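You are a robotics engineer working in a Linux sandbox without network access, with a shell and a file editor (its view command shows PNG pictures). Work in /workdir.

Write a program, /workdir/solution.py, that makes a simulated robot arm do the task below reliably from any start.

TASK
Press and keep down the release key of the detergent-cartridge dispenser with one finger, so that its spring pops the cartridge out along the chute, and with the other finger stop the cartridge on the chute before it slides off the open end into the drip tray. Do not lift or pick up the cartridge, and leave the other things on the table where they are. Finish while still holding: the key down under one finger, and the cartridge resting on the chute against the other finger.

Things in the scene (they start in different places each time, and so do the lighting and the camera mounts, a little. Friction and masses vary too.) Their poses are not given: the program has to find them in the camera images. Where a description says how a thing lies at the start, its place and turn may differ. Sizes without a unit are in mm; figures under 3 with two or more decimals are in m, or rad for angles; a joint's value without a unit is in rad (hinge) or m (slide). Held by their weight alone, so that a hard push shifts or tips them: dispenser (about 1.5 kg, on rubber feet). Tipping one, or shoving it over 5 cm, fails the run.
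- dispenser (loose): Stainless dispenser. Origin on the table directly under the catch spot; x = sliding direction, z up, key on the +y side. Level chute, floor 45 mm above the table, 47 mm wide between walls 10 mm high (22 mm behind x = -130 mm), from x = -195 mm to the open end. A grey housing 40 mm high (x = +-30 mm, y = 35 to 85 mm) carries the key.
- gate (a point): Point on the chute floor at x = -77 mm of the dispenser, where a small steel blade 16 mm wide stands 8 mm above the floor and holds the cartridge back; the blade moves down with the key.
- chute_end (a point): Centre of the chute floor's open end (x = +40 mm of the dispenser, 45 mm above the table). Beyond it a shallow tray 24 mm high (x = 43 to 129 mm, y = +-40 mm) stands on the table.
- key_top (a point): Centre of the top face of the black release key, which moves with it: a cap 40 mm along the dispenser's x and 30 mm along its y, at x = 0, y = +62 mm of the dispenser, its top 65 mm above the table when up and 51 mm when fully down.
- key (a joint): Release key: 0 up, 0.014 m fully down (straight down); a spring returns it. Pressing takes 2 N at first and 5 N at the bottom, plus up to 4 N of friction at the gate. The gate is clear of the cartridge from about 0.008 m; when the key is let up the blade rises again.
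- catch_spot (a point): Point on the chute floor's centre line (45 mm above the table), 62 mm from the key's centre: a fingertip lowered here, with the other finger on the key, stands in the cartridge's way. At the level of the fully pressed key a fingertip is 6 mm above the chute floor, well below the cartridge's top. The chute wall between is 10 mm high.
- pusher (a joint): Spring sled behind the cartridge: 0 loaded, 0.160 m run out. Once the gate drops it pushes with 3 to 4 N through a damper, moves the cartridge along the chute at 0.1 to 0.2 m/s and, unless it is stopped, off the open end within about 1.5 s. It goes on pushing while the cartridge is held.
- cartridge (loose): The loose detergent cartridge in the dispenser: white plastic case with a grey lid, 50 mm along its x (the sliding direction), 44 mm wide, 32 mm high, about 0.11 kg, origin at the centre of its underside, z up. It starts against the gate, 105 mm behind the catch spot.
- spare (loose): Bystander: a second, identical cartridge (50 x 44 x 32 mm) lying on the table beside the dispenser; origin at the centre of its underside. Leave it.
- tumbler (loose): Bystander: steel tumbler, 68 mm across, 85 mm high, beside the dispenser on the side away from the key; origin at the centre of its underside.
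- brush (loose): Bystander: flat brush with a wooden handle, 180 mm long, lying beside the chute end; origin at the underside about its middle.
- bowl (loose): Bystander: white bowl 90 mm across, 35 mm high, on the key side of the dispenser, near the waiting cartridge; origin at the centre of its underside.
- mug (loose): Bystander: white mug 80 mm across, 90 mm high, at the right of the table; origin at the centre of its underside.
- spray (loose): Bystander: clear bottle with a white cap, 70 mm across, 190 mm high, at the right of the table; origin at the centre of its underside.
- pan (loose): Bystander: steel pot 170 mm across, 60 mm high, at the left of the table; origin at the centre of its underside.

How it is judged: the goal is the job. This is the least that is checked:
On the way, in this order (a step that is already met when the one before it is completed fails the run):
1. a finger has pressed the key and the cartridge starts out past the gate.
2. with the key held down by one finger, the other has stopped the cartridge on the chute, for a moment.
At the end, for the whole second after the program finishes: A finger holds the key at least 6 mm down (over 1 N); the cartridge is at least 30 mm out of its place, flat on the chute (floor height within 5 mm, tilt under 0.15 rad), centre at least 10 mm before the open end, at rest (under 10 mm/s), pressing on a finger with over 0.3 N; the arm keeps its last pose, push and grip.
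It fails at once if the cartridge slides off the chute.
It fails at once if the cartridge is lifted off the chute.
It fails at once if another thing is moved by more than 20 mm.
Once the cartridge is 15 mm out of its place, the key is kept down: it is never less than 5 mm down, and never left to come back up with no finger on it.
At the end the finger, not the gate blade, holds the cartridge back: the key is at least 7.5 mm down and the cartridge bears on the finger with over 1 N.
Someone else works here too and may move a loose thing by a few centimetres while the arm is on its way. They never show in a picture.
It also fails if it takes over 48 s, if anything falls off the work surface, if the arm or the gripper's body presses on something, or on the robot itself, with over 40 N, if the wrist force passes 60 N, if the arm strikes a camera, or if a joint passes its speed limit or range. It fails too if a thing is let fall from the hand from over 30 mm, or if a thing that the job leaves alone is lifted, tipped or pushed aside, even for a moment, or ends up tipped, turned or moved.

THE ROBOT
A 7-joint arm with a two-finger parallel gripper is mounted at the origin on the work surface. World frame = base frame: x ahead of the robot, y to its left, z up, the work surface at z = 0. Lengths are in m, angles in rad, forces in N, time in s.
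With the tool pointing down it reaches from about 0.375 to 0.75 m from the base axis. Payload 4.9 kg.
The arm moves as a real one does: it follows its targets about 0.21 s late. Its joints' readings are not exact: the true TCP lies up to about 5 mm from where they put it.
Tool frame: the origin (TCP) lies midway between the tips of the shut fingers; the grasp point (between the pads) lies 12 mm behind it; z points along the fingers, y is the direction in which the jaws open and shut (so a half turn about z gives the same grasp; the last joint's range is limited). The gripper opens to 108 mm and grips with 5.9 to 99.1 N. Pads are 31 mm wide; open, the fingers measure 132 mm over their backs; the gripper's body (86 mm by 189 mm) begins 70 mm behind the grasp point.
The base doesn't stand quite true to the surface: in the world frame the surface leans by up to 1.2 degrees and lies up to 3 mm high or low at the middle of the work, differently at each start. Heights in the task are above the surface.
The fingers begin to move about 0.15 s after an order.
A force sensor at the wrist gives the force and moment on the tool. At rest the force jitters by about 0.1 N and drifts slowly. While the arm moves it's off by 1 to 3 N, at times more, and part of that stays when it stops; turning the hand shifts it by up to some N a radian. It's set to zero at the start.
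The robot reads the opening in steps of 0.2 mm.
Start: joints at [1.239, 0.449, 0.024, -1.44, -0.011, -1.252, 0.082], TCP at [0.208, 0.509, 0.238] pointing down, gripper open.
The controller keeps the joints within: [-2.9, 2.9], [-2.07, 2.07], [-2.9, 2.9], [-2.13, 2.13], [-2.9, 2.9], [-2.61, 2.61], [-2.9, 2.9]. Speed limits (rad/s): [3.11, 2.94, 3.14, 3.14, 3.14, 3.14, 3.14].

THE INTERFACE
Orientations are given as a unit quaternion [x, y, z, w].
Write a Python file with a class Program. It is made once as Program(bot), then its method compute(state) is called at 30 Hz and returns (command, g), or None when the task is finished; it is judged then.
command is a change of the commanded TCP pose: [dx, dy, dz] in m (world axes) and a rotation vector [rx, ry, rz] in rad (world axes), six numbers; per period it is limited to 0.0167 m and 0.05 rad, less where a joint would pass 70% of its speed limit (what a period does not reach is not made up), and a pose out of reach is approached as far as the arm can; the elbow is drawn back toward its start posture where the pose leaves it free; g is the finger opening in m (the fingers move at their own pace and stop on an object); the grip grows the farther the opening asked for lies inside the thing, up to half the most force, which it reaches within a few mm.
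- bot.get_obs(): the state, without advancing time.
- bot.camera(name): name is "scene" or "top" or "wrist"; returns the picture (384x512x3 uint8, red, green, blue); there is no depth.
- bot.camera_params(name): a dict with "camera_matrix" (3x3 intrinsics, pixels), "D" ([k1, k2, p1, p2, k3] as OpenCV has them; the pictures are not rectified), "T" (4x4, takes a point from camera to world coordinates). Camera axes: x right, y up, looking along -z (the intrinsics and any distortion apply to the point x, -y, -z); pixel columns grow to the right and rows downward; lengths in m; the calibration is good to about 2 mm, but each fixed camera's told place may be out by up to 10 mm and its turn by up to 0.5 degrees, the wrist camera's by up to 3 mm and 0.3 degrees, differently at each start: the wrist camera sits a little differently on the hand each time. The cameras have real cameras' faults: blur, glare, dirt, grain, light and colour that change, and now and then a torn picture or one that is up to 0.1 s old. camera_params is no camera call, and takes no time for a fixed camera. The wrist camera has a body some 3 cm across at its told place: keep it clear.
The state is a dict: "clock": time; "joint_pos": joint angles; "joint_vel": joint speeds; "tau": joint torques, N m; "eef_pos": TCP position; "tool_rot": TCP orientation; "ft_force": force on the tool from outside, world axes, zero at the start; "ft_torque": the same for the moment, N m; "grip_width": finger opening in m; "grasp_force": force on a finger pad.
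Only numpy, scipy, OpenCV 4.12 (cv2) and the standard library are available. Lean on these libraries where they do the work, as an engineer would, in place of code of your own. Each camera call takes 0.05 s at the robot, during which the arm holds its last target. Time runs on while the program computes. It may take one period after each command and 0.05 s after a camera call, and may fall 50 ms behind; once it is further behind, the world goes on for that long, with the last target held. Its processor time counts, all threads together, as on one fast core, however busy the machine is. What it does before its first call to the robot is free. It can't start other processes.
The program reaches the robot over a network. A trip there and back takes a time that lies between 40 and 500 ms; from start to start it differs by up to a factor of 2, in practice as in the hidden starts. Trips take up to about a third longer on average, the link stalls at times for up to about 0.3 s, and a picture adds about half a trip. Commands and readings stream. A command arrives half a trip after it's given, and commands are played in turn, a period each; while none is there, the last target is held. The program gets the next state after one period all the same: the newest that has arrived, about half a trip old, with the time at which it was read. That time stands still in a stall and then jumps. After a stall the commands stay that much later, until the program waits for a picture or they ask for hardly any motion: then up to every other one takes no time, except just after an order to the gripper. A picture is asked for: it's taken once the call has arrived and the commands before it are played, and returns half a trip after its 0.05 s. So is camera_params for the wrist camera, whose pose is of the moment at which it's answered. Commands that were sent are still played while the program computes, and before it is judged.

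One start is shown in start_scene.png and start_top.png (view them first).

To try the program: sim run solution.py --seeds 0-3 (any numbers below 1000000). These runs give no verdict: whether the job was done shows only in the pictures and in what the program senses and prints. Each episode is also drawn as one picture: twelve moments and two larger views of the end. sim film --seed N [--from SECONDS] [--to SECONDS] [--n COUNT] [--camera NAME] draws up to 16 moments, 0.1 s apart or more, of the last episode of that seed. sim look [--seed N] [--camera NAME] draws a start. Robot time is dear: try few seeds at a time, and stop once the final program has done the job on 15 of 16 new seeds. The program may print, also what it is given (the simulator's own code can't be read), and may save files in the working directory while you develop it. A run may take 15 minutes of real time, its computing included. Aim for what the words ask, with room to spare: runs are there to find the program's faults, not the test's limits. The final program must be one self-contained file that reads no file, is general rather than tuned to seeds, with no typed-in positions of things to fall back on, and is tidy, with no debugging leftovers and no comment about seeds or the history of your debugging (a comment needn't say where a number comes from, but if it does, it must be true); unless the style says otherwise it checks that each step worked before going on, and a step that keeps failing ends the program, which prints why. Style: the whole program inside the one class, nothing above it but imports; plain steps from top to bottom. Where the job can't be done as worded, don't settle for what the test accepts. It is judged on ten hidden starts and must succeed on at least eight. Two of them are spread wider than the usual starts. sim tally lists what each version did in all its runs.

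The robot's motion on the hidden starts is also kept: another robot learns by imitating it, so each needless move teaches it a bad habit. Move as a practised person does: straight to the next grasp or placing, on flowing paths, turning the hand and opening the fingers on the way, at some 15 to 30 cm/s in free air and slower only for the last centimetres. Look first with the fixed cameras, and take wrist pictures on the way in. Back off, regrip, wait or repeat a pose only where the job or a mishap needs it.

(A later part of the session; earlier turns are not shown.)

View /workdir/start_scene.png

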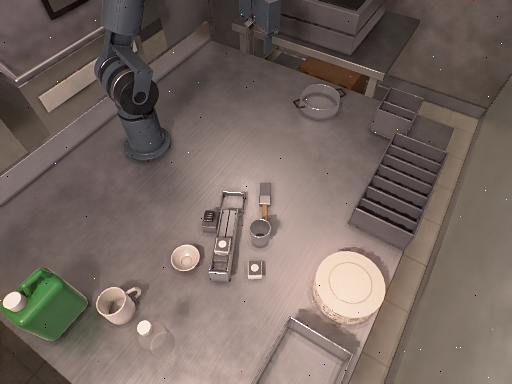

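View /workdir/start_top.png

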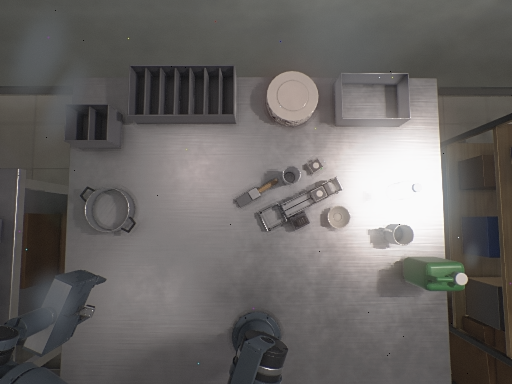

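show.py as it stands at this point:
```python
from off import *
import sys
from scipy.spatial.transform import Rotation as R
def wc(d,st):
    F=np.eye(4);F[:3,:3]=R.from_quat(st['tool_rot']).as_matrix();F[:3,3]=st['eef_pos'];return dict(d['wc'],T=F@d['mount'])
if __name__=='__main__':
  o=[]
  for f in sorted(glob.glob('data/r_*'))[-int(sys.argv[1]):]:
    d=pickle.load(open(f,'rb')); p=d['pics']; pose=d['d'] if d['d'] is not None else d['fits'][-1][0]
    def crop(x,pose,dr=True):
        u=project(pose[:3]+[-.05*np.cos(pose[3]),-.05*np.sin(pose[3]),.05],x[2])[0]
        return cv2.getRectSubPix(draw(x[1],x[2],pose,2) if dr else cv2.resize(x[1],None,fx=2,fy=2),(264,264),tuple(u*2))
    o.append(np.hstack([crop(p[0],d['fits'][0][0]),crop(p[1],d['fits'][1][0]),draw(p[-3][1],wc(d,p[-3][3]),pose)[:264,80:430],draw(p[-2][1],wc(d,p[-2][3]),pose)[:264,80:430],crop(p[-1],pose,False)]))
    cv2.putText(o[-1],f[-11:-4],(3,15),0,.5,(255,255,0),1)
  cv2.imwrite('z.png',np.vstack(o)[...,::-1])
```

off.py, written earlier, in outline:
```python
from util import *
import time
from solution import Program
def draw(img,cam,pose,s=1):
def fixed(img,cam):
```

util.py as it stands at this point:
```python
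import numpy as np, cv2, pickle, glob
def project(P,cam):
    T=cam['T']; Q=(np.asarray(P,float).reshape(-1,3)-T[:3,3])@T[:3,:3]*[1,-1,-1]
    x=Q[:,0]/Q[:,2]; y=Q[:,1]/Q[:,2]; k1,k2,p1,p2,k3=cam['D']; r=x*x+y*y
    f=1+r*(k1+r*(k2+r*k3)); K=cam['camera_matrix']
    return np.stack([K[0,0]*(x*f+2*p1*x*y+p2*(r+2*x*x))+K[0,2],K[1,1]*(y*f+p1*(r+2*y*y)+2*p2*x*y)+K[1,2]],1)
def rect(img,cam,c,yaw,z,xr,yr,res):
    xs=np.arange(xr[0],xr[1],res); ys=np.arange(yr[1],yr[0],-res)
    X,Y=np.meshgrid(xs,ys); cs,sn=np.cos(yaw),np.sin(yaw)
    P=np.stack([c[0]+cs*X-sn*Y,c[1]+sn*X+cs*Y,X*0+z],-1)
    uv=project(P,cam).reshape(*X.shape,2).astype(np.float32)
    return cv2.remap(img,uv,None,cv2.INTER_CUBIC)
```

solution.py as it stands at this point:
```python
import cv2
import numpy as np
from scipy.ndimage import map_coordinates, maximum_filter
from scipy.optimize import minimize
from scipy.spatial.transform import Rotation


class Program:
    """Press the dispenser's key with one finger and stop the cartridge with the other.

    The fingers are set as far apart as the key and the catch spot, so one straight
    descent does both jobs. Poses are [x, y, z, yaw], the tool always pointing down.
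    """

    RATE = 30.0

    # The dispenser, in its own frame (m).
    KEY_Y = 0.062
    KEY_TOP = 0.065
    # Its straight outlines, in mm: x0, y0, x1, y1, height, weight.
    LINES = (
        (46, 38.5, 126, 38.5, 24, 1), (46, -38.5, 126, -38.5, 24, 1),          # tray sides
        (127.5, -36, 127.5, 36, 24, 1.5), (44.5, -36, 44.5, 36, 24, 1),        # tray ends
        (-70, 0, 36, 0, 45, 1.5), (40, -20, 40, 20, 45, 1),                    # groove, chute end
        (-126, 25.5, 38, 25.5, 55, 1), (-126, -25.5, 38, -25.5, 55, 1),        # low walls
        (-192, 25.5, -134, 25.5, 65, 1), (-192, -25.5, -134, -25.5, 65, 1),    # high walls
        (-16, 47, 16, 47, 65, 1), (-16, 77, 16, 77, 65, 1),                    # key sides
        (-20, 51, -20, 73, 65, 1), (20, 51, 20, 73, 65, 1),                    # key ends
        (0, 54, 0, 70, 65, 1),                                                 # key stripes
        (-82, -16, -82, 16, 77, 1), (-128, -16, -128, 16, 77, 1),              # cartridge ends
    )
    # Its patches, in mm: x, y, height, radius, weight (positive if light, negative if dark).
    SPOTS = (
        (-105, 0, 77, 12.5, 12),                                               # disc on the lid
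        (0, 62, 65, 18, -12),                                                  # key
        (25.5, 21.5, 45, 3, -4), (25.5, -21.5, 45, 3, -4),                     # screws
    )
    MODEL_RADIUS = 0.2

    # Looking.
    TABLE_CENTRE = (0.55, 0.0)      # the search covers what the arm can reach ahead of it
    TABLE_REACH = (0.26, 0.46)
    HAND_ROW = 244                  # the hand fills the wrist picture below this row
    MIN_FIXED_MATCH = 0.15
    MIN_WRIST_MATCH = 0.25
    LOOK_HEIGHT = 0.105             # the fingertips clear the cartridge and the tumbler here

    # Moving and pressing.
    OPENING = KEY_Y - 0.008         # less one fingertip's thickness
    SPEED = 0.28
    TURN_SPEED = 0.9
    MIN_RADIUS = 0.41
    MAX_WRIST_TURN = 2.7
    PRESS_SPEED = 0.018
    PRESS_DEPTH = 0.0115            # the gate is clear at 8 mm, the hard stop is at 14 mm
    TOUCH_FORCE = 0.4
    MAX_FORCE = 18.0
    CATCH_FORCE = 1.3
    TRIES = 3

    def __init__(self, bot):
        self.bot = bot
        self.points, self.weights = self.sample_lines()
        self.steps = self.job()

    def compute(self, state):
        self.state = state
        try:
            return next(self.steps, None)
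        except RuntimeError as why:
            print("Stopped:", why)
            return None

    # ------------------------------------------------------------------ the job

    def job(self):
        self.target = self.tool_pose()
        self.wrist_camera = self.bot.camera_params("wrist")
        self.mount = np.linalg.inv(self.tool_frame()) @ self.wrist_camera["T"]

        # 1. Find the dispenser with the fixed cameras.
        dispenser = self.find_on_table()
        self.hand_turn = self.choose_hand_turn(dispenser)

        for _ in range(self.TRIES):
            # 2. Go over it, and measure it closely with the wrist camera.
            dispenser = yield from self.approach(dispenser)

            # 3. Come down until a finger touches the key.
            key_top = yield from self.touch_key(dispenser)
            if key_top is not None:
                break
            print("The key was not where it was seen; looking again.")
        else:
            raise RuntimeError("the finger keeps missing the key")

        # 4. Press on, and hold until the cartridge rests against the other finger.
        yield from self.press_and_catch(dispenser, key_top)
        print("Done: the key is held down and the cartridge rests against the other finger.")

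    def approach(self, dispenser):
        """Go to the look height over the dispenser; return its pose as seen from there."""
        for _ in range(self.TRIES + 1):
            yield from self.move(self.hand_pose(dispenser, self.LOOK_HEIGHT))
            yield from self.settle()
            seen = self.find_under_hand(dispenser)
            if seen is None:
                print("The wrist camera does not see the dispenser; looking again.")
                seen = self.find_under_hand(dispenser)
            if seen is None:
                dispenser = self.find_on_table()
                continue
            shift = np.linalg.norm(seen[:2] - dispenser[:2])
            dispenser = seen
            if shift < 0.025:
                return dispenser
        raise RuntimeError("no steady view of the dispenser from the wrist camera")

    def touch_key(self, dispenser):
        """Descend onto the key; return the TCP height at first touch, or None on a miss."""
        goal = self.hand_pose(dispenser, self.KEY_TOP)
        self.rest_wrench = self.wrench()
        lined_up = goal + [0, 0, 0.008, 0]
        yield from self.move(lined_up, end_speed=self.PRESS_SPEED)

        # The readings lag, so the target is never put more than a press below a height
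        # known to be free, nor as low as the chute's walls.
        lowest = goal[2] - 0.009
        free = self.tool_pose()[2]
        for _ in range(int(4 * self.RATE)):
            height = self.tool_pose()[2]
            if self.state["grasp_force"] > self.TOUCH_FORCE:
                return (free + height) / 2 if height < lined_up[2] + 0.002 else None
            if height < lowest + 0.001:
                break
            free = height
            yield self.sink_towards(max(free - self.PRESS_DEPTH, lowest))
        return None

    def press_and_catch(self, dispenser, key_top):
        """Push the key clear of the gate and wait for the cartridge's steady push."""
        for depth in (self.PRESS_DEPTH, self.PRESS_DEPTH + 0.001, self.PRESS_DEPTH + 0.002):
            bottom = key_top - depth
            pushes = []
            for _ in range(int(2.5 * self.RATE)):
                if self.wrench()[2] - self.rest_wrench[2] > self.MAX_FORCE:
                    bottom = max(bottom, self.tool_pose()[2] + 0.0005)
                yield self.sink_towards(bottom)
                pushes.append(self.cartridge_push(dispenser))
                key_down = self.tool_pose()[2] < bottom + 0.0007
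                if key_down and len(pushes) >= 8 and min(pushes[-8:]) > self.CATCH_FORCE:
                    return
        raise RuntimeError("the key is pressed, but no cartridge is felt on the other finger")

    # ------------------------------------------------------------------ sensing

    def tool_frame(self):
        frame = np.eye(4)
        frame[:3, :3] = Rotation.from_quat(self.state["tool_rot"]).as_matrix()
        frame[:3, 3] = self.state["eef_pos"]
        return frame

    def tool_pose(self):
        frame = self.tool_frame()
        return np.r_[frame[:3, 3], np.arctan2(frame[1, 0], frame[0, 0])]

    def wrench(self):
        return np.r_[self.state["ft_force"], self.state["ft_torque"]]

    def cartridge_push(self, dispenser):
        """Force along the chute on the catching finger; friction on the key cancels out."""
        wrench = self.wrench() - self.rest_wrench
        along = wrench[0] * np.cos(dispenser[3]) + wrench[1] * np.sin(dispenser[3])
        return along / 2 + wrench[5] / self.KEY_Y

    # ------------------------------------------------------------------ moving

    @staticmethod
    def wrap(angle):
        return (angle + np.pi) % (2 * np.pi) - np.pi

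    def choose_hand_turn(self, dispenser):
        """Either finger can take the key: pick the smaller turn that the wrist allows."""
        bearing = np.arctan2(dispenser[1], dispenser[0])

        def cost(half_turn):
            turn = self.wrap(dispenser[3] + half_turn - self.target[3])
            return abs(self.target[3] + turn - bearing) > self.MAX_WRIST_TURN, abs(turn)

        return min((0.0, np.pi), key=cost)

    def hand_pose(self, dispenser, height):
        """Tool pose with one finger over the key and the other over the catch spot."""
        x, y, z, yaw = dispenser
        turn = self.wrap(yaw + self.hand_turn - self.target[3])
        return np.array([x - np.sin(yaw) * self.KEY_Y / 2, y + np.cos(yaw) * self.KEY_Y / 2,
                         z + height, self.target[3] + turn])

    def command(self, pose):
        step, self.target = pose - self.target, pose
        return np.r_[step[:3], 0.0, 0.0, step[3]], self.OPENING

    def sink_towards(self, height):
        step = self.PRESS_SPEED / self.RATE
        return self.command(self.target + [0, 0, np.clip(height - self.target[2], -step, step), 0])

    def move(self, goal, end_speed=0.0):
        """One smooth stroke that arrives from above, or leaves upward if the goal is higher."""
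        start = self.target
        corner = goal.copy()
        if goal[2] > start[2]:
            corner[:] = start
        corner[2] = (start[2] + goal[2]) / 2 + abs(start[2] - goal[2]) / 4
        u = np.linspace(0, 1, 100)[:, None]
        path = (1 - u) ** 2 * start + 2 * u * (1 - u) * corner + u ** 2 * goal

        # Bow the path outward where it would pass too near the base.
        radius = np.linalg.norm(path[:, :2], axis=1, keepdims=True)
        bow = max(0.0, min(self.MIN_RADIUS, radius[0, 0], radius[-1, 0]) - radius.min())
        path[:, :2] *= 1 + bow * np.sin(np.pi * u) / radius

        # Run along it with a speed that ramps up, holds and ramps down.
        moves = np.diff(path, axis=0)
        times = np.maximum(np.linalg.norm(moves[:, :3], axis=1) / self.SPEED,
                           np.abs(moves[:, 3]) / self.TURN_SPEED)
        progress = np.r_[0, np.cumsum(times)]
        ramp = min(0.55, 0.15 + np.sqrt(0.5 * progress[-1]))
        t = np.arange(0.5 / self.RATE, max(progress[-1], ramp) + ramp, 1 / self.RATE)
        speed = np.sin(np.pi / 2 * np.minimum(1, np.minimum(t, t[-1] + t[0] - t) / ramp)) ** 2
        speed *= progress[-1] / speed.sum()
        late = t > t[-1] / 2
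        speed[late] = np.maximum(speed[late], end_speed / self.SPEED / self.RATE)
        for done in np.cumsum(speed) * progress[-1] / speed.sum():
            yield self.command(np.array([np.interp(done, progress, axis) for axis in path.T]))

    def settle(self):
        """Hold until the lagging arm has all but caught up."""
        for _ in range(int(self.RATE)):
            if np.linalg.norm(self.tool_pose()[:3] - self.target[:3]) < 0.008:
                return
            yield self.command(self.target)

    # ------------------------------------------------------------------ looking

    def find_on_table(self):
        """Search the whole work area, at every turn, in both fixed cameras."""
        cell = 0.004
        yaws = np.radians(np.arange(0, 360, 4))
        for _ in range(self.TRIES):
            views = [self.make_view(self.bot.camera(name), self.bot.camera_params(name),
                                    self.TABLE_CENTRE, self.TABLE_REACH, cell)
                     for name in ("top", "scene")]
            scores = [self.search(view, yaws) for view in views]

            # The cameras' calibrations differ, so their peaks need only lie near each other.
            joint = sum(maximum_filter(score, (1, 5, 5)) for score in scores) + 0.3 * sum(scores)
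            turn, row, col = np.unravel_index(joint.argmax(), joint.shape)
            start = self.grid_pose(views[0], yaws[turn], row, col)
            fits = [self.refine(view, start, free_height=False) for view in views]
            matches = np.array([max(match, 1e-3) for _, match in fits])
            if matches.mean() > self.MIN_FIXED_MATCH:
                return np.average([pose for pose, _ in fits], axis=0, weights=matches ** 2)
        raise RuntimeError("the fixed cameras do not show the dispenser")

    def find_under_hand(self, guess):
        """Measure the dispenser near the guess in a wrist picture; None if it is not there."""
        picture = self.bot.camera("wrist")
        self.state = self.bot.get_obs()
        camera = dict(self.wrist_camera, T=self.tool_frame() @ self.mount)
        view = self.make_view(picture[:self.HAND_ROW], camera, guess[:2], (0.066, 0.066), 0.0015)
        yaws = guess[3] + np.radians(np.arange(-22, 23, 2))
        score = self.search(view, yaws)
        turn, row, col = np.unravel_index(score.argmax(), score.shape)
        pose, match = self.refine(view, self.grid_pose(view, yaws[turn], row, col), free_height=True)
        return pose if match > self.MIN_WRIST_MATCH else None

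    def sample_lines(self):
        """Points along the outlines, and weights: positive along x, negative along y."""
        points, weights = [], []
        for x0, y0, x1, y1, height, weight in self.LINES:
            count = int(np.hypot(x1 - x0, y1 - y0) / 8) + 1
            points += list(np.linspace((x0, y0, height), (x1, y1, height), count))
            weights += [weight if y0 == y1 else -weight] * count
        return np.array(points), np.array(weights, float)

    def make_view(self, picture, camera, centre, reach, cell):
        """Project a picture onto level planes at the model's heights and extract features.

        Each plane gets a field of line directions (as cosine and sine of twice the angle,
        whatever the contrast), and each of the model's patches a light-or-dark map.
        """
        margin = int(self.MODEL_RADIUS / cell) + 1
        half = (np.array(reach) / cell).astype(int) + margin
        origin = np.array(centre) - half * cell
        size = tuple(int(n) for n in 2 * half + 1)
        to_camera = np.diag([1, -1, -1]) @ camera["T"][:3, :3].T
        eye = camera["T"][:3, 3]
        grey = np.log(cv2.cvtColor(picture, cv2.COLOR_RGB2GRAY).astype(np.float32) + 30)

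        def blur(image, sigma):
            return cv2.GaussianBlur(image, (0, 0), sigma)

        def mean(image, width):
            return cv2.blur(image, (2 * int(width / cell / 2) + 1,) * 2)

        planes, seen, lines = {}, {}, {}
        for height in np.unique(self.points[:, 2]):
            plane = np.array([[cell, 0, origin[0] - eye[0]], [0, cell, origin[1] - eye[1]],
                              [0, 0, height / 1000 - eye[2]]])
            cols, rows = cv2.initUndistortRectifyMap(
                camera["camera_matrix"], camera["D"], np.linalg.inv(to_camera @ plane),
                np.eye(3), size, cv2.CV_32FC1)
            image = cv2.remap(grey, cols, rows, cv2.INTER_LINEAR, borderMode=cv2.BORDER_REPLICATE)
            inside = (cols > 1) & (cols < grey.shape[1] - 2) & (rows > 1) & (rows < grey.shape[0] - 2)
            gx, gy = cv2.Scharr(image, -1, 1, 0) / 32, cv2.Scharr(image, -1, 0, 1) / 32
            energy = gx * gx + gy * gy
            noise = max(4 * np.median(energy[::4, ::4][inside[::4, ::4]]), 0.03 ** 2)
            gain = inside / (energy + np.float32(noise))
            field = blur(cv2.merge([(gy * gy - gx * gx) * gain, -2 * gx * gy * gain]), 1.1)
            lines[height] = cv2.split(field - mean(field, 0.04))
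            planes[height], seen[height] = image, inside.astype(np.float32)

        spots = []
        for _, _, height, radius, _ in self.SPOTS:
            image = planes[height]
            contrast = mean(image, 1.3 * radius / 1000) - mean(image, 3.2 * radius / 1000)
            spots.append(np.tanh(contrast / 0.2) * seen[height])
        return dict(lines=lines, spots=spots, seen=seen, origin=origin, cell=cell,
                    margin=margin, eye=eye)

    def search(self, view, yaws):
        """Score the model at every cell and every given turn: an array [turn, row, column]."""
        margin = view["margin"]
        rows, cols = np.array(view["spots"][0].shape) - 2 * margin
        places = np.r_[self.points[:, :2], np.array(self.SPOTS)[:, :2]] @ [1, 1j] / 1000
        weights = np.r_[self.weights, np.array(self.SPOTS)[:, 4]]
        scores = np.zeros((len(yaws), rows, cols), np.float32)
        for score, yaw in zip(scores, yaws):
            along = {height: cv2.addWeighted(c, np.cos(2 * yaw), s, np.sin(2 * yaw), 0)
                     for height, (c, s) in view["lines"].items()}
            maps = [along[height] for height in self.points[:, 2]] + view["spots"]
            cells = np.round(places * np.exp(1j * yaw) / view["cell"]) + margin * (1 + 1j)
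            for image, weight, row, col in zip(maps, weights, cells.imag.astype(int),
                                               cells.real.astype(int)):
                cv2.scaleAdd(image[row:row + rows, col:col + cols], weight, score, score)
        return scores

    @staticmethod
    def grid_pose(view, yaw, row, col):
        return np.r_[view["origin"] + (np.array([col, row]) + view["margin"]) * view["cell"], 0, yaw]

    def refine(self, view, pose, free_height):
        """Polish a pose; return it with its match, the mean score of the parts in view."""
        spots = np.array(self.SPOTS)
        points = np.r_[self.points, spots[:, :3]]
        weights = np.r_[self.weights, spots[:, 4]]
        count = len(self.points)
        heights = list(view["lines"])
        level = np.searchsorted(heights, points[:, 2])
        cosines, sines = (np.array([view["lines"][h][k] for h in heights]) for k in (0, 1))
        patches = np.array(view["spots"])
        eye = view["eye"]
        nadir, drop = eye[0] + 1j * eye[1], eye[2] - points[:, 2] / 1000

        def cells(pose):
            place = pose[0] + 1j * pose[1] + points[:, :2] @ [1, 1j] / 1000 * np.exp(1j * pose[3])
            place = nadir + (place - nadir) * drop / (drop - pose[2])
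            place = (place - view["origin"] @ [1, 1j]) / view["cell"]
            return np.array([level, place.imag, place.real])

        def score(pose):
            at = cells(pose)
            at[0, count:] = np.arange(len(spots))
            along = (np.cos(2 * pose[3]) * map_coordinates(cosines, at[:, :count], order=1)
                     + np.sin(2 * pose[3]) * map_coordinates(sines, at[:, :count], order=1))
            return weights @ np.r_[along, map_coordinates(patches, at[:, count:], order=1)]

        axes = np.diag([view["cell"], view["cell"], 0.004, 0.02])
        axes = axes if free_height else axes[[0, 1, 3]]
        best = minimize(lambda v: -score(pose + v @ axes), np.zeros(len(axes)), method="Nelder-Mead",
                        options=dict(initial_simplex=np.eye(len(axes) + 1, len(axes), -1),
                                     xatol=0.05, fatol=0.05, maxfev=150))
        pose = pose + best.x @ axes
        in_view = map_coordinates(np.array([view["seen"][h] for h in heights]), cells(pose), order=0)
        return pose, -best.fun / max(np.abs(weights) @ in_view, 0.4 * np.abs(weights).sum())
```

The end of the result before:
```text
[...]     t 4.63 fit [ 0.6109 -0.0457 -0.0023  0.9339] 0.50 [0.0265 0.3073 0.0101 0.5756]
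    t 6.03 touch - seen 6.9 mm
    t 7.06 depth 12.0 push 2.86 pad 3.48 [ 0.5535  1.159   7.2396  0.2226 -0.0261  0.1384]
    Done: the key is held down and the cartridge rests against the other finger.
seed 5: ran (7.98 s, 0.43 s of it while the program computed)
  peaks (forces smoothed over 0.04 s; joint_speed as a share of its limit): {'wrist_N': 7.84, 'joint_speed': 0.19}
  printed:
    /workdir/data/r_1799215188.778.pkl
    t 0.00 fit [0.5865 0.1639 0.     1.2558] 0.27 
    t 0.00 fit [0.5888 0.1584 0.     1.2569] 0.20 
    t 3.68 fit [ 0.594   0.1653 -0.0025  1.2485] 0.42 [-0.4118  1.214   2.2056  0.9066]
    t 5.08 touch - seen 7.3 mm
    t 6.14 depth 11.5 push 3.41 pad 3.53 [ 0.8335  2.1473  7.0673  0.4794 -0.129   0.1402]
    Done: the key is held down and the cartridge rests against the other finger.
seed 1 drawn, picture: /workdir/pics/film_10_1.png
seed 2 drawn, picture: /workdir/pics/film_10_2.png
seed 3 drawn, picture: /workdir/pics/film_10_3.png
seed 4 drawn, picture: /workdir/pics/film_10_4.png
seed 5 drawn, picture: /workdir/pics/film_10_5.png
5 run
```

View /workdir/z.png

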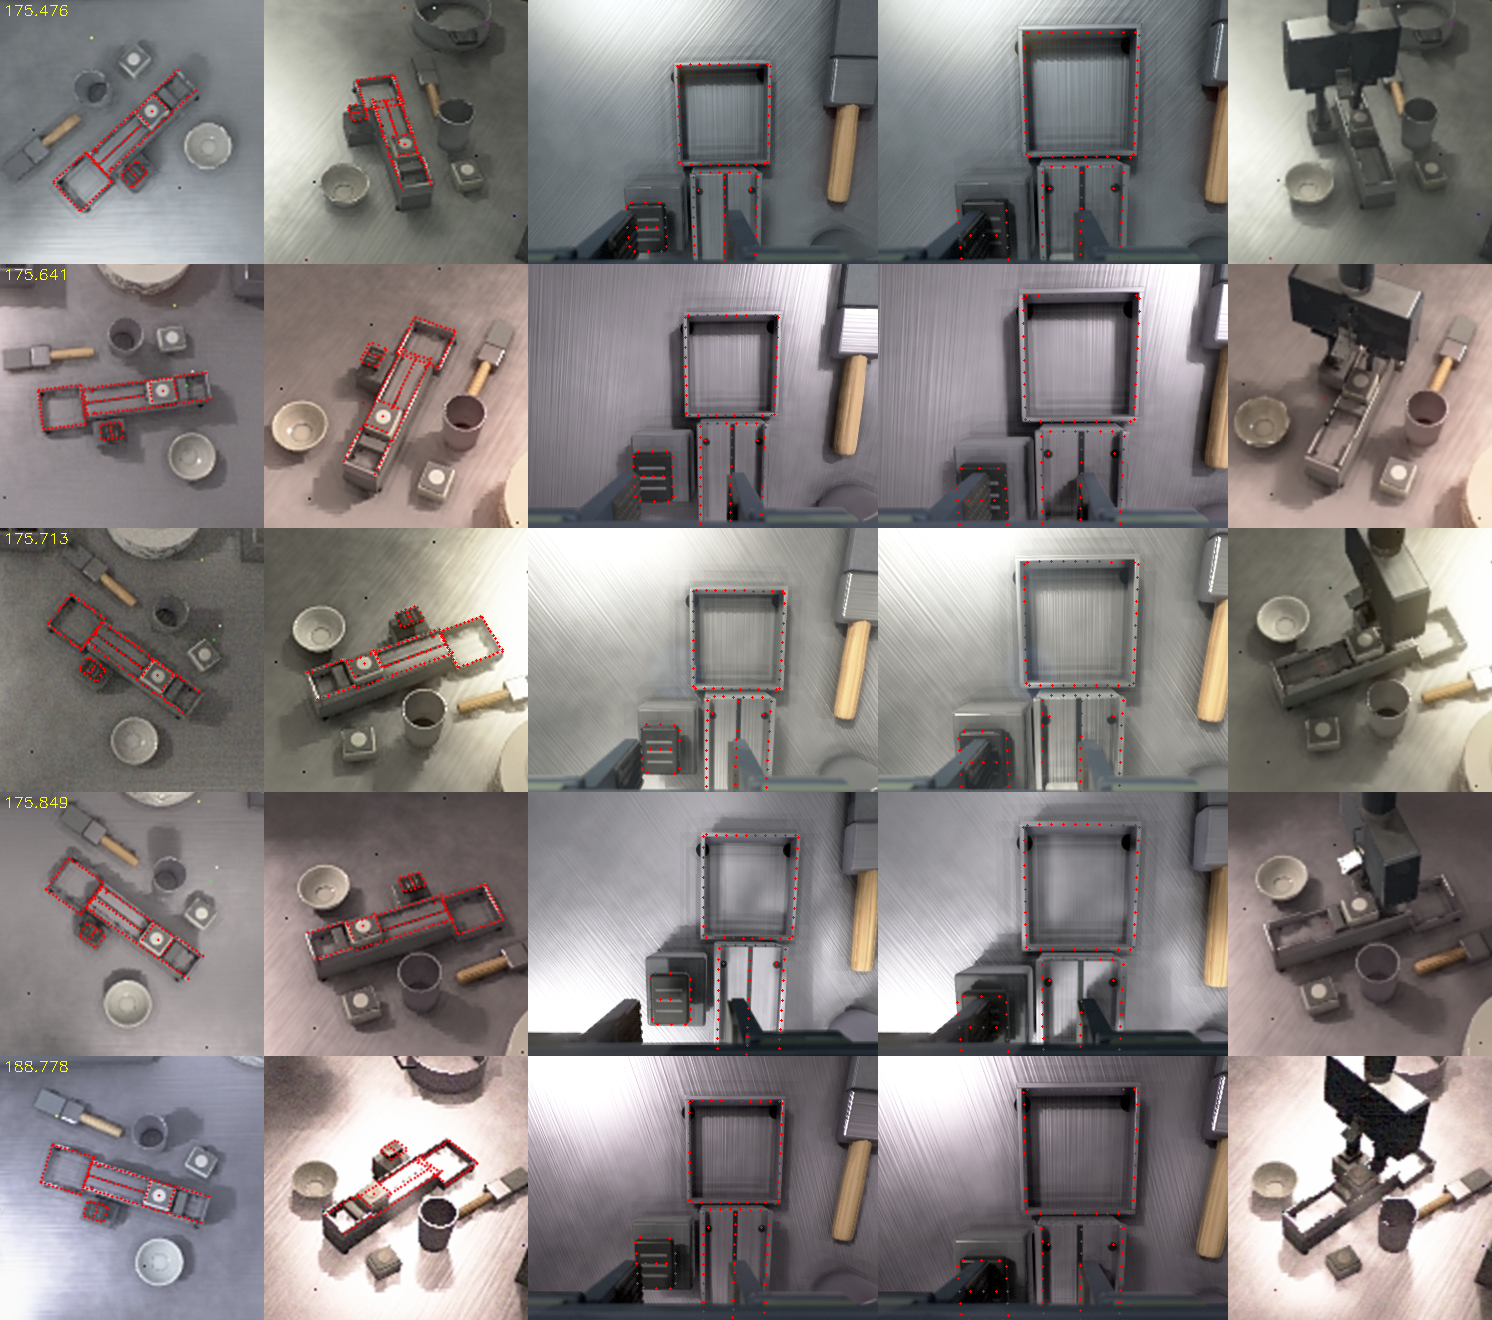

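```bash
cd /workdir; cat > tune.py <<'E'
from show import *
D=[pickle.load(open(f,'rb')) for f in sorted(glob.glob('data/r_*'))]
D=[d for d in D if d['k'] is not None]
V=[P.make_view(d['pics'][-3][1][:244],wc(d,d['pics'][-3][3]),d['d'][:2],(.066,.066),.0015) for d in D]
L0=P.LINES
for side,far,near,wall in [(38.5,127.5,44.5,25.5),(38,126,44.5,25.5),(37.5,126,44.5,25.5),(37.5,125.5,45,25),(37.5,125,45,25),(37,125,45,24.5),(37,124,45,25)]:
    L=[list(l) for l in L0]
    L[0][1]=L[0][3]=side;L[1][1]=L[1][3]=-side;L[2][0]=L[2][2]=far;L[3][0]=L[3][2]=near
    L[6][1]=L[6][3]=wall;L[7][1]=L[7][3]=-wall
    P.LINES=L;P.points,P.weights=P.sample_lines()
    r=[P.refine(v,d['d']*[1,1,0,1],True) for v,d in zip(V,D)]
    e=np.array([(d['k']-.065-x[0][2])*1e3 for x,d in zip(r,D)])
    print(side,far,near,wall,np.round(e,1),'mean %.1f sd %.1f'%(e.mean(),e.std()),'match %.3f'%np.mean([x[1] for x in r]))
E
python3 tune.py; mkdir -p looks; for s in $(seq 100 139); do f=$(sim look --seed $s --camera top | sed 's/picture: //'); mv $f looks/top_$s.png; done
python3 - <<'E'
from off import *
d=pickle.load(open(sorted(glob.glob('data/p_*'))[0],'rb'));cam=d['top'][1];o=[]
for f in sorted(glob.glob('looks/top*')):
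    im=cv2.imread(f)[...,::-1].copy();p=fixed(im,cam);o.append(draw(im,cam,p)[110:290,150:350])
cv2.imwrite('z.png',np.vstack([np.hstack(o[i:i+8]) for i in range(0,40,8)])[...,::-1])
E
sim tally
```

View /workdir/z.png

```text
38.5 127.5 44.5 25.5 [7.1 3.4 7.  6.7 6.7] mean 6.2 sd 1.4 match 0.454
38 126 44.5 25.5 [2.4 2.3 4.2 4.6 4.7] mean 3.6 sd 1.1 match 0.453
37.5 126 44.5 25.5 [2.2 2.1 4.1 4.5 4.5] mean 3.5 sd 1.1 match 0.451
37.5 125.5 45 25 [0.7 1.8 3.4 3.5 3.7] mean 2.6 sd 1.2 match 0.446
37.5 125 45 25 [-0.1  1.8  3.1  2.8  2.9] mean 2.1 sd 1.2 match 0.445
37 125 45 24.5 [-0.6 -0.4  3.   2.6  1.1] mean 1.1 sd 1.5 match 0.440
37 124 45 25 [-3.4 -0.2  2.1  1.3 -0.6] mean -0.1 sd 1.9 match 0.439
[0.6018 0.0439 0.     0.8647] match 0.26 best 50.9 second 31.6 t 0.037 0.352 0.021
[ 0.6227 -0.1752  0.      1.7027] match 0.26 best 49.5 second 29.8 t 0.035 0.145 0.011
[ 0.5708 -0.0355  0.      1.2761] match 0.26 best 50.2 second 33.5 t 0.025 0.238 0.012
[0.5702 0.0231 0.     2.1703] match 0.25 best 46.4 second 27.3 t 0.023 0.181 0.012
[0.5492 0.0472 0.     0.9675] match 0.29 best 54.9 second 30.4 t 0.023 0.169 0.011
[0.6005 0.0745 0.     1.5705] match 0.33 best 55.8 second 33.1 t 0.015 0.183 0.014
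[ 0.6291 -0.1271  0.      1.5518] match 0.33 best 64.2 second 27.8 t 0.030 0.186 0.020
[ 0.6315 -0.0752  0.      1.9508] match 0.27 best 53.8 second 29.4 t 0.022 0.182 0.011
[0.5319 0.0617 0.     1.3016] match 0.29 best 52.0 second 31.1 t 0.023 0.189 0.013
[0.6006 0.0898 0.     1.3228] match 0.24 best 46.4 second 30.8 t 0.021 0.188 0.013
[ 0.527  -0.0681  0.      1.5962] match 0.30 best 62.0 second 30.3 t 0.023 0.202 0.012
[ 0.5898 -0.1465  0.      1.8526] match 0.27 best 49.4 second 34.8 t 0.022 0.189 0.013
[0.5941 0.1267 0.     0.7968] match 0.30 best 54.3 second 33.2 t 0.022 0.198 0.014
[ 0.4898 -0.0733  0.      1.7642] match 0.29 best 56.9 second 31.9 t 0.020 0.178 0.014
[ 0.4822 -0.0589  0.      1.878 ] match 0.30 best 57.6 second 29.6 t 0.021 0.205 0.013
[0.5326 0.0438 0.     2.1045] match 0.20 best 40.6 second 24.9 t 0.026 0.200 0.014
[0.5786 0.1387 0.     2.3187] match 0.28 best 55.3 second 28.7 t 0.026 0.190 0.015
[ 0.4885 -0.0176  0.      1.3474] match 0.25 best 44.7 second 37.0 t 0.027 0.197 0.015
[0.6239 0.0276 0.     1.1466] match 0.28 best 49.4 second 32.5 t 0.023 0.198 0.015
[0.5845 0.0828 0.     0.9794] match 0.24 best 47.5 second 30.9 t 0.028 0.202 0.015
[ 0.5256 -0.2268  0.      1.8409] match 0.29 best 55.4 second 31.1 t 0.028 0.190 0.013
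[ 0.5681 -0.1128  0.      1.7178] match 0.29 best 53.5 second 33.6 t 0.027 0.193 0.014
[ 0.5507 -0.1402  0.      1.1354] match 0.26 best 48.6 second 27.5 t 0.028 0.185 0.014
[ 0.4843 -0.1321  0.      1.0711] match 0.22 best 41.4 second 27.6 t 0.025 0.180 0.011
[0.524  0.1168 0.     1.9674] match 0.21 best 41.0 second 30.1 t 0.026 0.176 0.014
[0.5774 0.0911 0.     1.0955] match 0.26 best 51.2 second 27.6 t 0.026 0.173 0.014
[0.6005 0.1129 0.     2.3472] match 0.29 best 52.0 second 33.3 t 0.026 0.168 0.015
[ 0.5265 -0.1564  0.      2.2204] match 0.25 best 50.7 second 24.8 t 0.026 0.187 0.014
[ 0.6288 -0.0991  0.      1.4676] match 0.26 best 50.4 second 35.8 t 0.028 0.177 0.014
[ 0.5587 -0.1063  0.      2.247 ] match 0.27 best 53.3 second 33.1 t 0.027 0.189 0.014
[ 0.4971 -0.0635  0.      1.4281] match 0.31 best 60.5 second 32.0 t 0.027 0.182 0.013
[0.5148 0.031  0.     1.0299] match 0.27 best 52.8 second 27.6 t 0.027 0.191 0.020
[0.5065 0.0961 0.     2.2128] match 0.30 best 57.4 second 31.7 t 0.027 0.175 0.013
[ 0.535  -0.0724  0.      1.7172] match 0.30 best 56.6 second 35.4 t 0.028 0.173 0.015
[ 0.5264 -0.045   0.      2.0399] match 0.26 best 49.7 second 33.2 t 0.026 0.178 0.017
[ 0.5871 -0.0386  0.      2.3673] match 0.28 best 53.0 second 31.5 t 0.027 0.177 0.011
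[ 0.6144 -0.225   0.      1.3852] match 0.26 best 50.4 second 28.7 t 0.029 0.177 0.017
[ 0.5582 -0.0886  0.      1.7774] match 0.25 best 48.4 second 32.1 t 0.029 0.183 0.015
[0.547  0.1798 0.     2.3012] match 0.29 best 56.7 second 34.9 t 0.028 0.179 0.013
[ 0.6294 -0.0487  0.      0.8579] match 0.28 best 53.8 second 30.6 t 0.027 0.185 0.013
version 1, probe.py: 2 runs, on seeds 0-1; peak wrist force 0 N, highest fall 0 mm, largest shift of a thing to be left alone 0 mm
version 2, probe2.py: 1 runs, on seeds 0; peak wrist force 1 N, highest fall 0 mm, largest shift of a thing to be left alone 0 mm
version 3, probe3.py: 1 runs, on seeds 0; peak wrist force 60 N, highest fall 0 mm, largest shift of a thing to be left alone 0 mm
version 4, probe3.py: 1 runs, on seeds 0; peak wrist force 16 N, highest fall 0 mm, largest shift of a thing to be left alone 0 mm
version 5, dev.py: 5 runs, on seeds 1-5; peak wrist force 8 N, highest fall 0 mm, largest shift of a thing to be left alone 0 mm
The program as it stands hasn't run.
```

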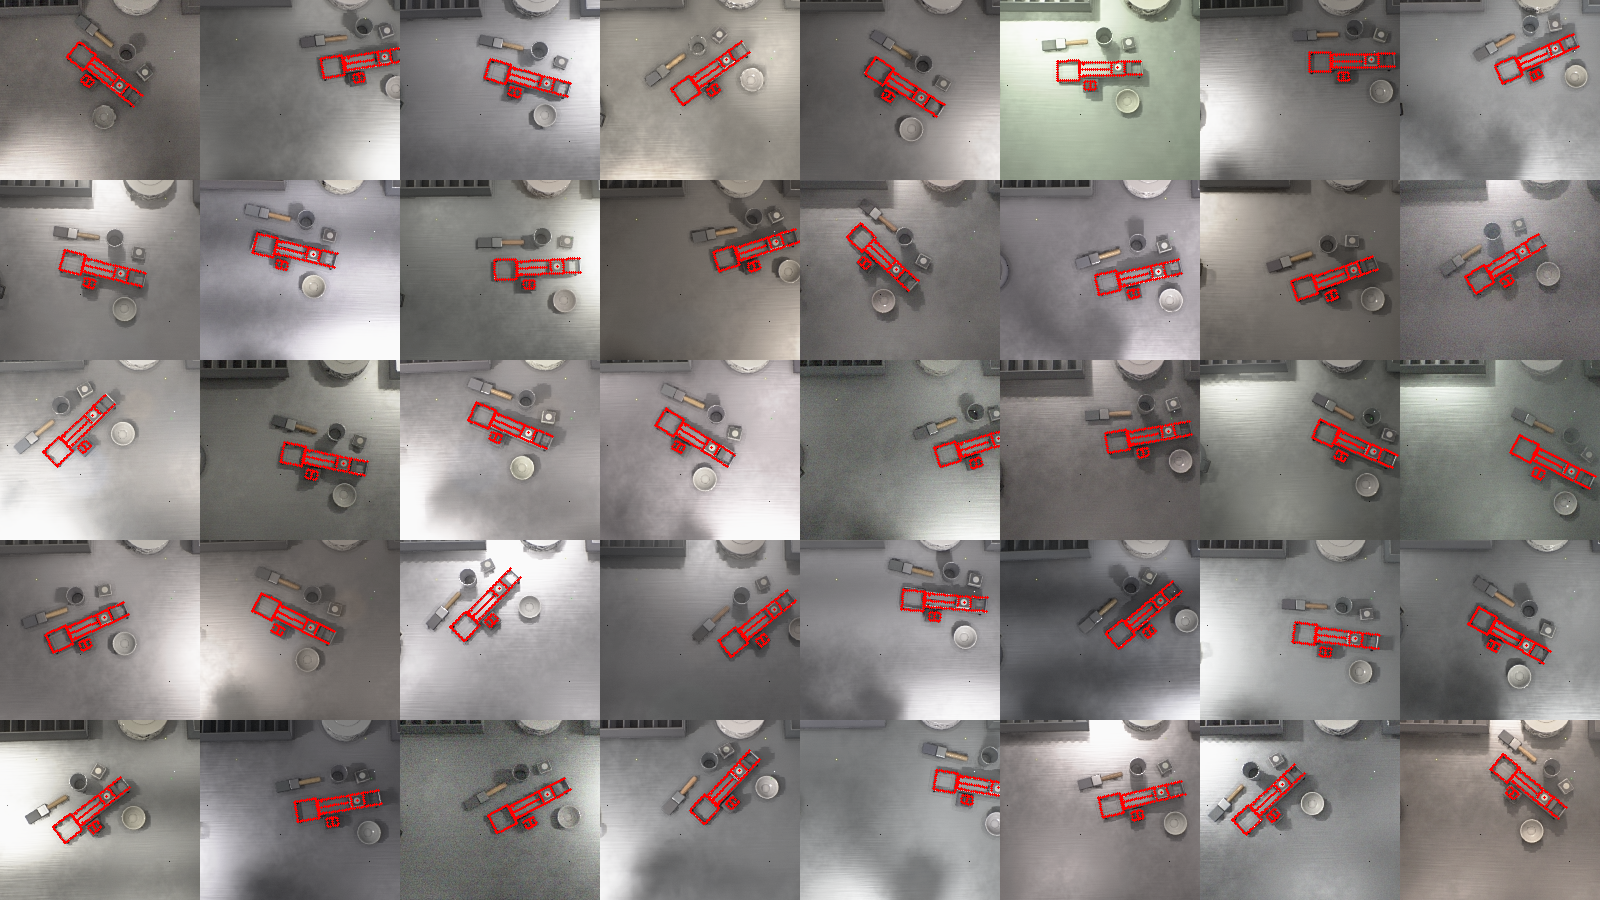

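```bash
cd /workdir; cat > prof.py <<'E'
from util import *
import sys
rows=[]
for f in sorted(glob.glob('data/r_*'))[-int(sys.argv[1]):]:
    d=pickle.load(open(f,'rb')); L=d['log']; t=np.array([s['clock'] for s,_ in L]); p=np.array([s['eef_pos'] for s,_ in L]); tg=np.array([x for _,x in L])
    im=np.full((260,1500,3),255,np.uint8)
    def pl(t,y,c):
        cv2.polylines(im,[np.c_[t*180,240-np.clip(y,-20,240)].astype(np.int32)],False,c,1,cv2.LINE_AA)
    for k in range(9): cv2.line(im,(k*180,0),(k*180,260),(220,220,220))
    cv2.line(im,(0,240),(1500,240),(200,200,200))
    u=np.r_[True,np.diff(t)>1e-3]; v=np.linalg.norm(np.diff(p[u],axis=0),axis=1)/np.diff(t[u])
    pl(t[u][1:],v*700,(255,0,0)); pl(t,(p[:,2]-.045)*3000,(0,0,0)); pl(t,(tg[:,2]-.045)*3000,(150,150,150))
    pl(t,np.array([s['grasp_force'] for s,_ in L])*30,(0,0,255))
    w=np.array([np.r_[s['ft_force'],s['ft_torque']] for s,_ in L])-d['rest'];a=d['d'][3]
    pl(t,((w[:,0]*np.cos(a)+w[:,1]*np.sin(a))/2+w[:,5]/.062)*30,(0,160,0)); rows.append(im)
cv2.imwrite('m.png',np.vstack(rows))
E
python3 prof.py 5
```

View /workdir/m.png

View /workdir/pics/film_10_4.png

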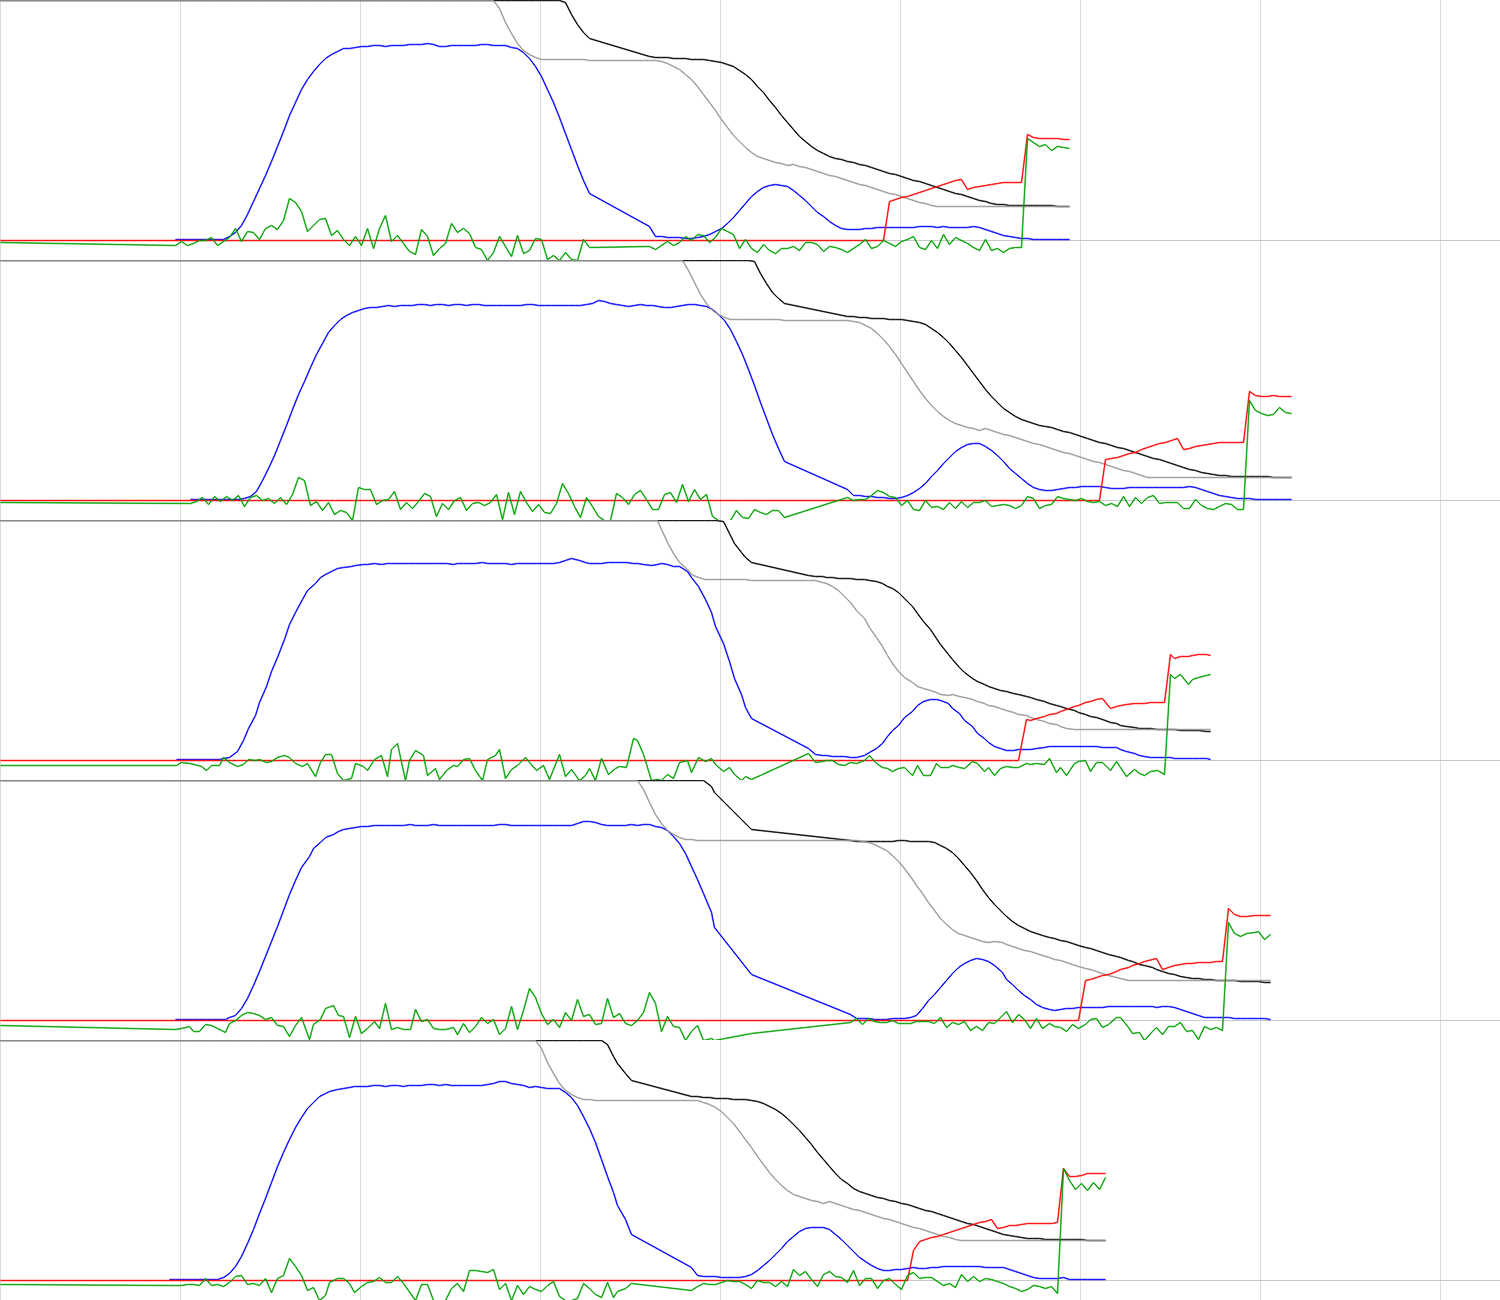

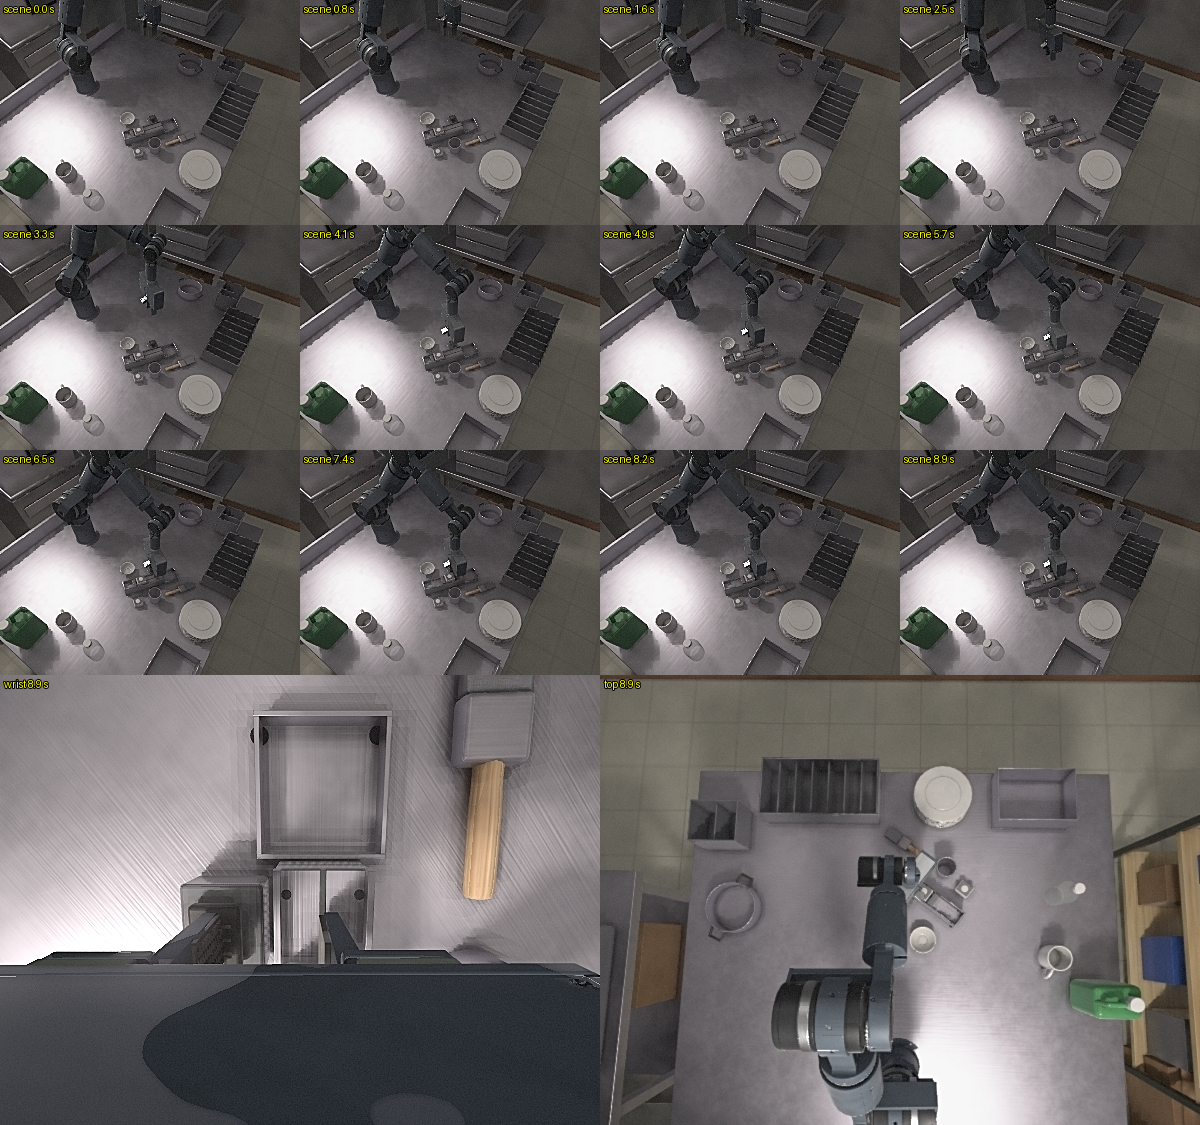

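```bash
cd /workdir; python3 - <<'E'
s=open('solution.py').read()
def rep(a,b):
    global s
    assert s.count(a)==1,a
    s=s.replace(a,b)
rep("(46, 38.5, 126, 38.5, 24, 1), (46, -38.5, 126, -38.5, 24, 1),          #","(47, 37.5, 123, 37.5, 24, 1), (47, -37.5, 123, -37.5, 24, 1),          #")
rep("(127.5, -36, 127.5, 36, 24, 1.5), (44.5, -36, 44.5, 36, 24, 1),        #","(125, -36, 125, 36, 24, 1.5), (45, -36, 45, 36, 24, 1),                #")
rep("(-126, 25.5, 38, 25.5, 55, 1), (-126, -25.5, 38, -25.5, 55, 1),        #","(-126, 25, 38, 25, 55, 1), (-126, -25, 38, -25, 55, 1),                #")
rep("(-192, 25.5, -134, 25.5, 65, 1), (-192, -25.5, -134, -25.5, 65, 1),    #","(-192, 25, -134, 25, 65, 1), (-192, -25, -134, -25, 65, 1),            #")
rep("""        lined_up = goal + [0, 0, 0.008, 0]
        yield from self.move(lined_up, end_speed=self.PRESS_SPEED)
""","""        yield from self.move(goal + [0, 0, 0.009, 0], end_speed=self.PRESS_SPEED)
""")
rep("""        # The readings lag, so the target is never put more than a press below a height
        # known to be free, nor as low as the chute's walls.
        lowest = goal[2] - 0.009
""","""        # The readings lag, so the target is not lowered more than a press below a height
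        # known to be free, nor as far as the chute's walls.
        lowest = goal[2] - 0.008
""")
rep("return (free + height) / 2 if height < lined_up[2] + 0.002 else None","return (free + height) / 2")
rep("yield self.sink_towards(max(free - self.PRESS_DEPTH, lowest))","yield self.creep_to(min(self.target[2], max(free - self.PRESS_DEPTH, lowest)))")
s=s.replace('sink_towards','creep_to')
rep('''        """Hold until the lagging arm has all but caught up."""''','''        """Hold until the lagging arm has all but caught up, or go on from where it stopped."""''')
rep("""            yield self.command(self.target)

""","""            yield self.command(self.target)
        self.target = self.tool_pose()

""")
rep("return pose if match > self.MIN_WRIST_MATCH else None","return pose if match > self.MIN_WRIST_MATCH and abs(pose[2]) < 0.02 else None")
rep("""        return np.r_[frame[:3, 3], np.arctan2(frame[1, 0], frame[0, 0])]""","""        return np.r_[frame[:3, 3], np.arctan2(frame[1, 0], frame[0, 0])]""")
open('solution.py','w').write(s)
E
cat > false.py <<'E'
from show import *
for f in sorted(glob.glob('data/r_*')):
    d=pickle.load(open(f,'rb')); x=d['pics'][-3]; print(f)
    for o in ([0,0,0,0],[.045,.045,0,.25],[0,0,0,np.pi],[0,0,0,np.pi/2],[.1,0,0,0],[0,.11,0,0]): wrist(x[1],wc(d,x[3]),d['d']+o)
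E
python3 false.py | cut -c1-75
```

```text
data/r_1799215175.476.pkl
[0.5135 0.2225 0.0023 2.298 ] match 0.44 best 49.5 second 27.7 t 0.058 0.06
[0.5135 0.2225 0.0023 2.2984] match 0.44 best 49.1 second 29.1 t 0.052 0.04
[0.4986 0.2372 0.0071 5.5405] match 0.20 best 24.5 second 22.3 t 0.049 0.04
[ 0.4888  0.2591 -0.0024  3.8495] match 0.14 best 21.8 second 19.7 t 0.045 
[ 0.5663  0.2758 -0.0001  2.3023] match 0.17 best 20.3 second 19.8 t 0.051 
[ 0.4745  0.3076 -0.018   1.9428] match 0.19 best 22.9 second 22.8 t 0.048 
data/r_1799215175.641.pkl
[ 0.6029 -0.0717 -0.0025  1.7277] match 0.51 best 60.3 second 35.0 t 0.050 
[ 0.6029 -0.0717 -0.0025  1.7281] match 0.50 best 59.4 second 34.9 t 0.049 
[ 0.6054 -0.0283  0.0078  4.5059] match 0.23 best 31.0 second 30.5 t 0.051 
[ 0.5861 -0.0337 -0.0105  3.5362] match 0.19 best 30.4 second 28.7 t 0.043 
[ 0.678  -0.0868 -0.0012  1.6594] match 0.22 best 22.0 second 20.4 t 0.042 
[ 0.6152  0.0165 -0.0117  1.3485] match 0.24 best 33.4 second 26.2 t 0.051 
data/r_1799215175.713.pkl
[ 0.6392 -0.0626 -0.0015  0.9322] match 0.40 best 46.7 second 26.8 t 0.046 
[ 0.6392 -0.0627 -0.0018  0.9331] match 0.40 best 45.7 second 26.4 t 0.040 
[ 0.6117 -0.0108  0.0042  4.1625] match 0.16 best 21.5 second 20.1 t 0.040 
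[ 0.6706 -0.03   -0.0085  2.4933] match 0.15 best 24.9 second 17.6 t 0.044 
[ 0.7077 -0.0061 -0.005   0.5808] match 0.20 best 25.7 second 21.4 t 0.045 
[ 0.6757 -0.0103  0.0045  0.9627] match 0.15 best 18.5 second 16.6 t 0.041 
data/r_1799215175.849.pkl
[ 0.6109 -0.045   0.0014  0.9398] match 0.50 best 61.3 second 37.8 t 0.034 
[ 0.6109 -0.0449  0.0016  0.9393] match 0.50 best 61.5 second 36.2 t 0.037 
[ 0.6349 -0.0542  0.0013  3.9805] match 0.23 best 32.4 second 28.0 t 0.042 
[ 0.6408 -0.0113 -0.0086  2.4727] match 0.17 best 27.5 second 26.0 t 0.044 
[ 0.6515 -0.0723  0.0052  1.0859] match 0.26 best 29.9 second 27.4 t 0.041 
[0.6338 0.0359 0.0033 0.6179] match 0.17 best 24.0 second 22.1 t 0.039 0.03
data/r_1799215188.778.pkl
[0.5937 0.1665 0.0029 1.2443] match 0.42 best 50.3 second 33.2 t 0.048 0.04
[0.5938 0.1665 0.0028 1.246 ] match 0.42 best 50.2 second 32.8 t 0.046 0.03
[ 0.5912  0.1553 -0.0082  4.4069] match 0.21 best 26.6 second 25.3 t 0.048 
[ 0.6127  0.204  -0.0092  2.7894] match 0.15 best 27.1 second 26.4 t 0.050 
[0.6895 0.2267 0.0167 0.9691] match 0.17 best 22.1 second 21.4 t 0.051 0.04
[ 0.6475  0.2402 -0.0076  0.854 ] match 0.20 best 28.0 second 20.9 t 0.046
```

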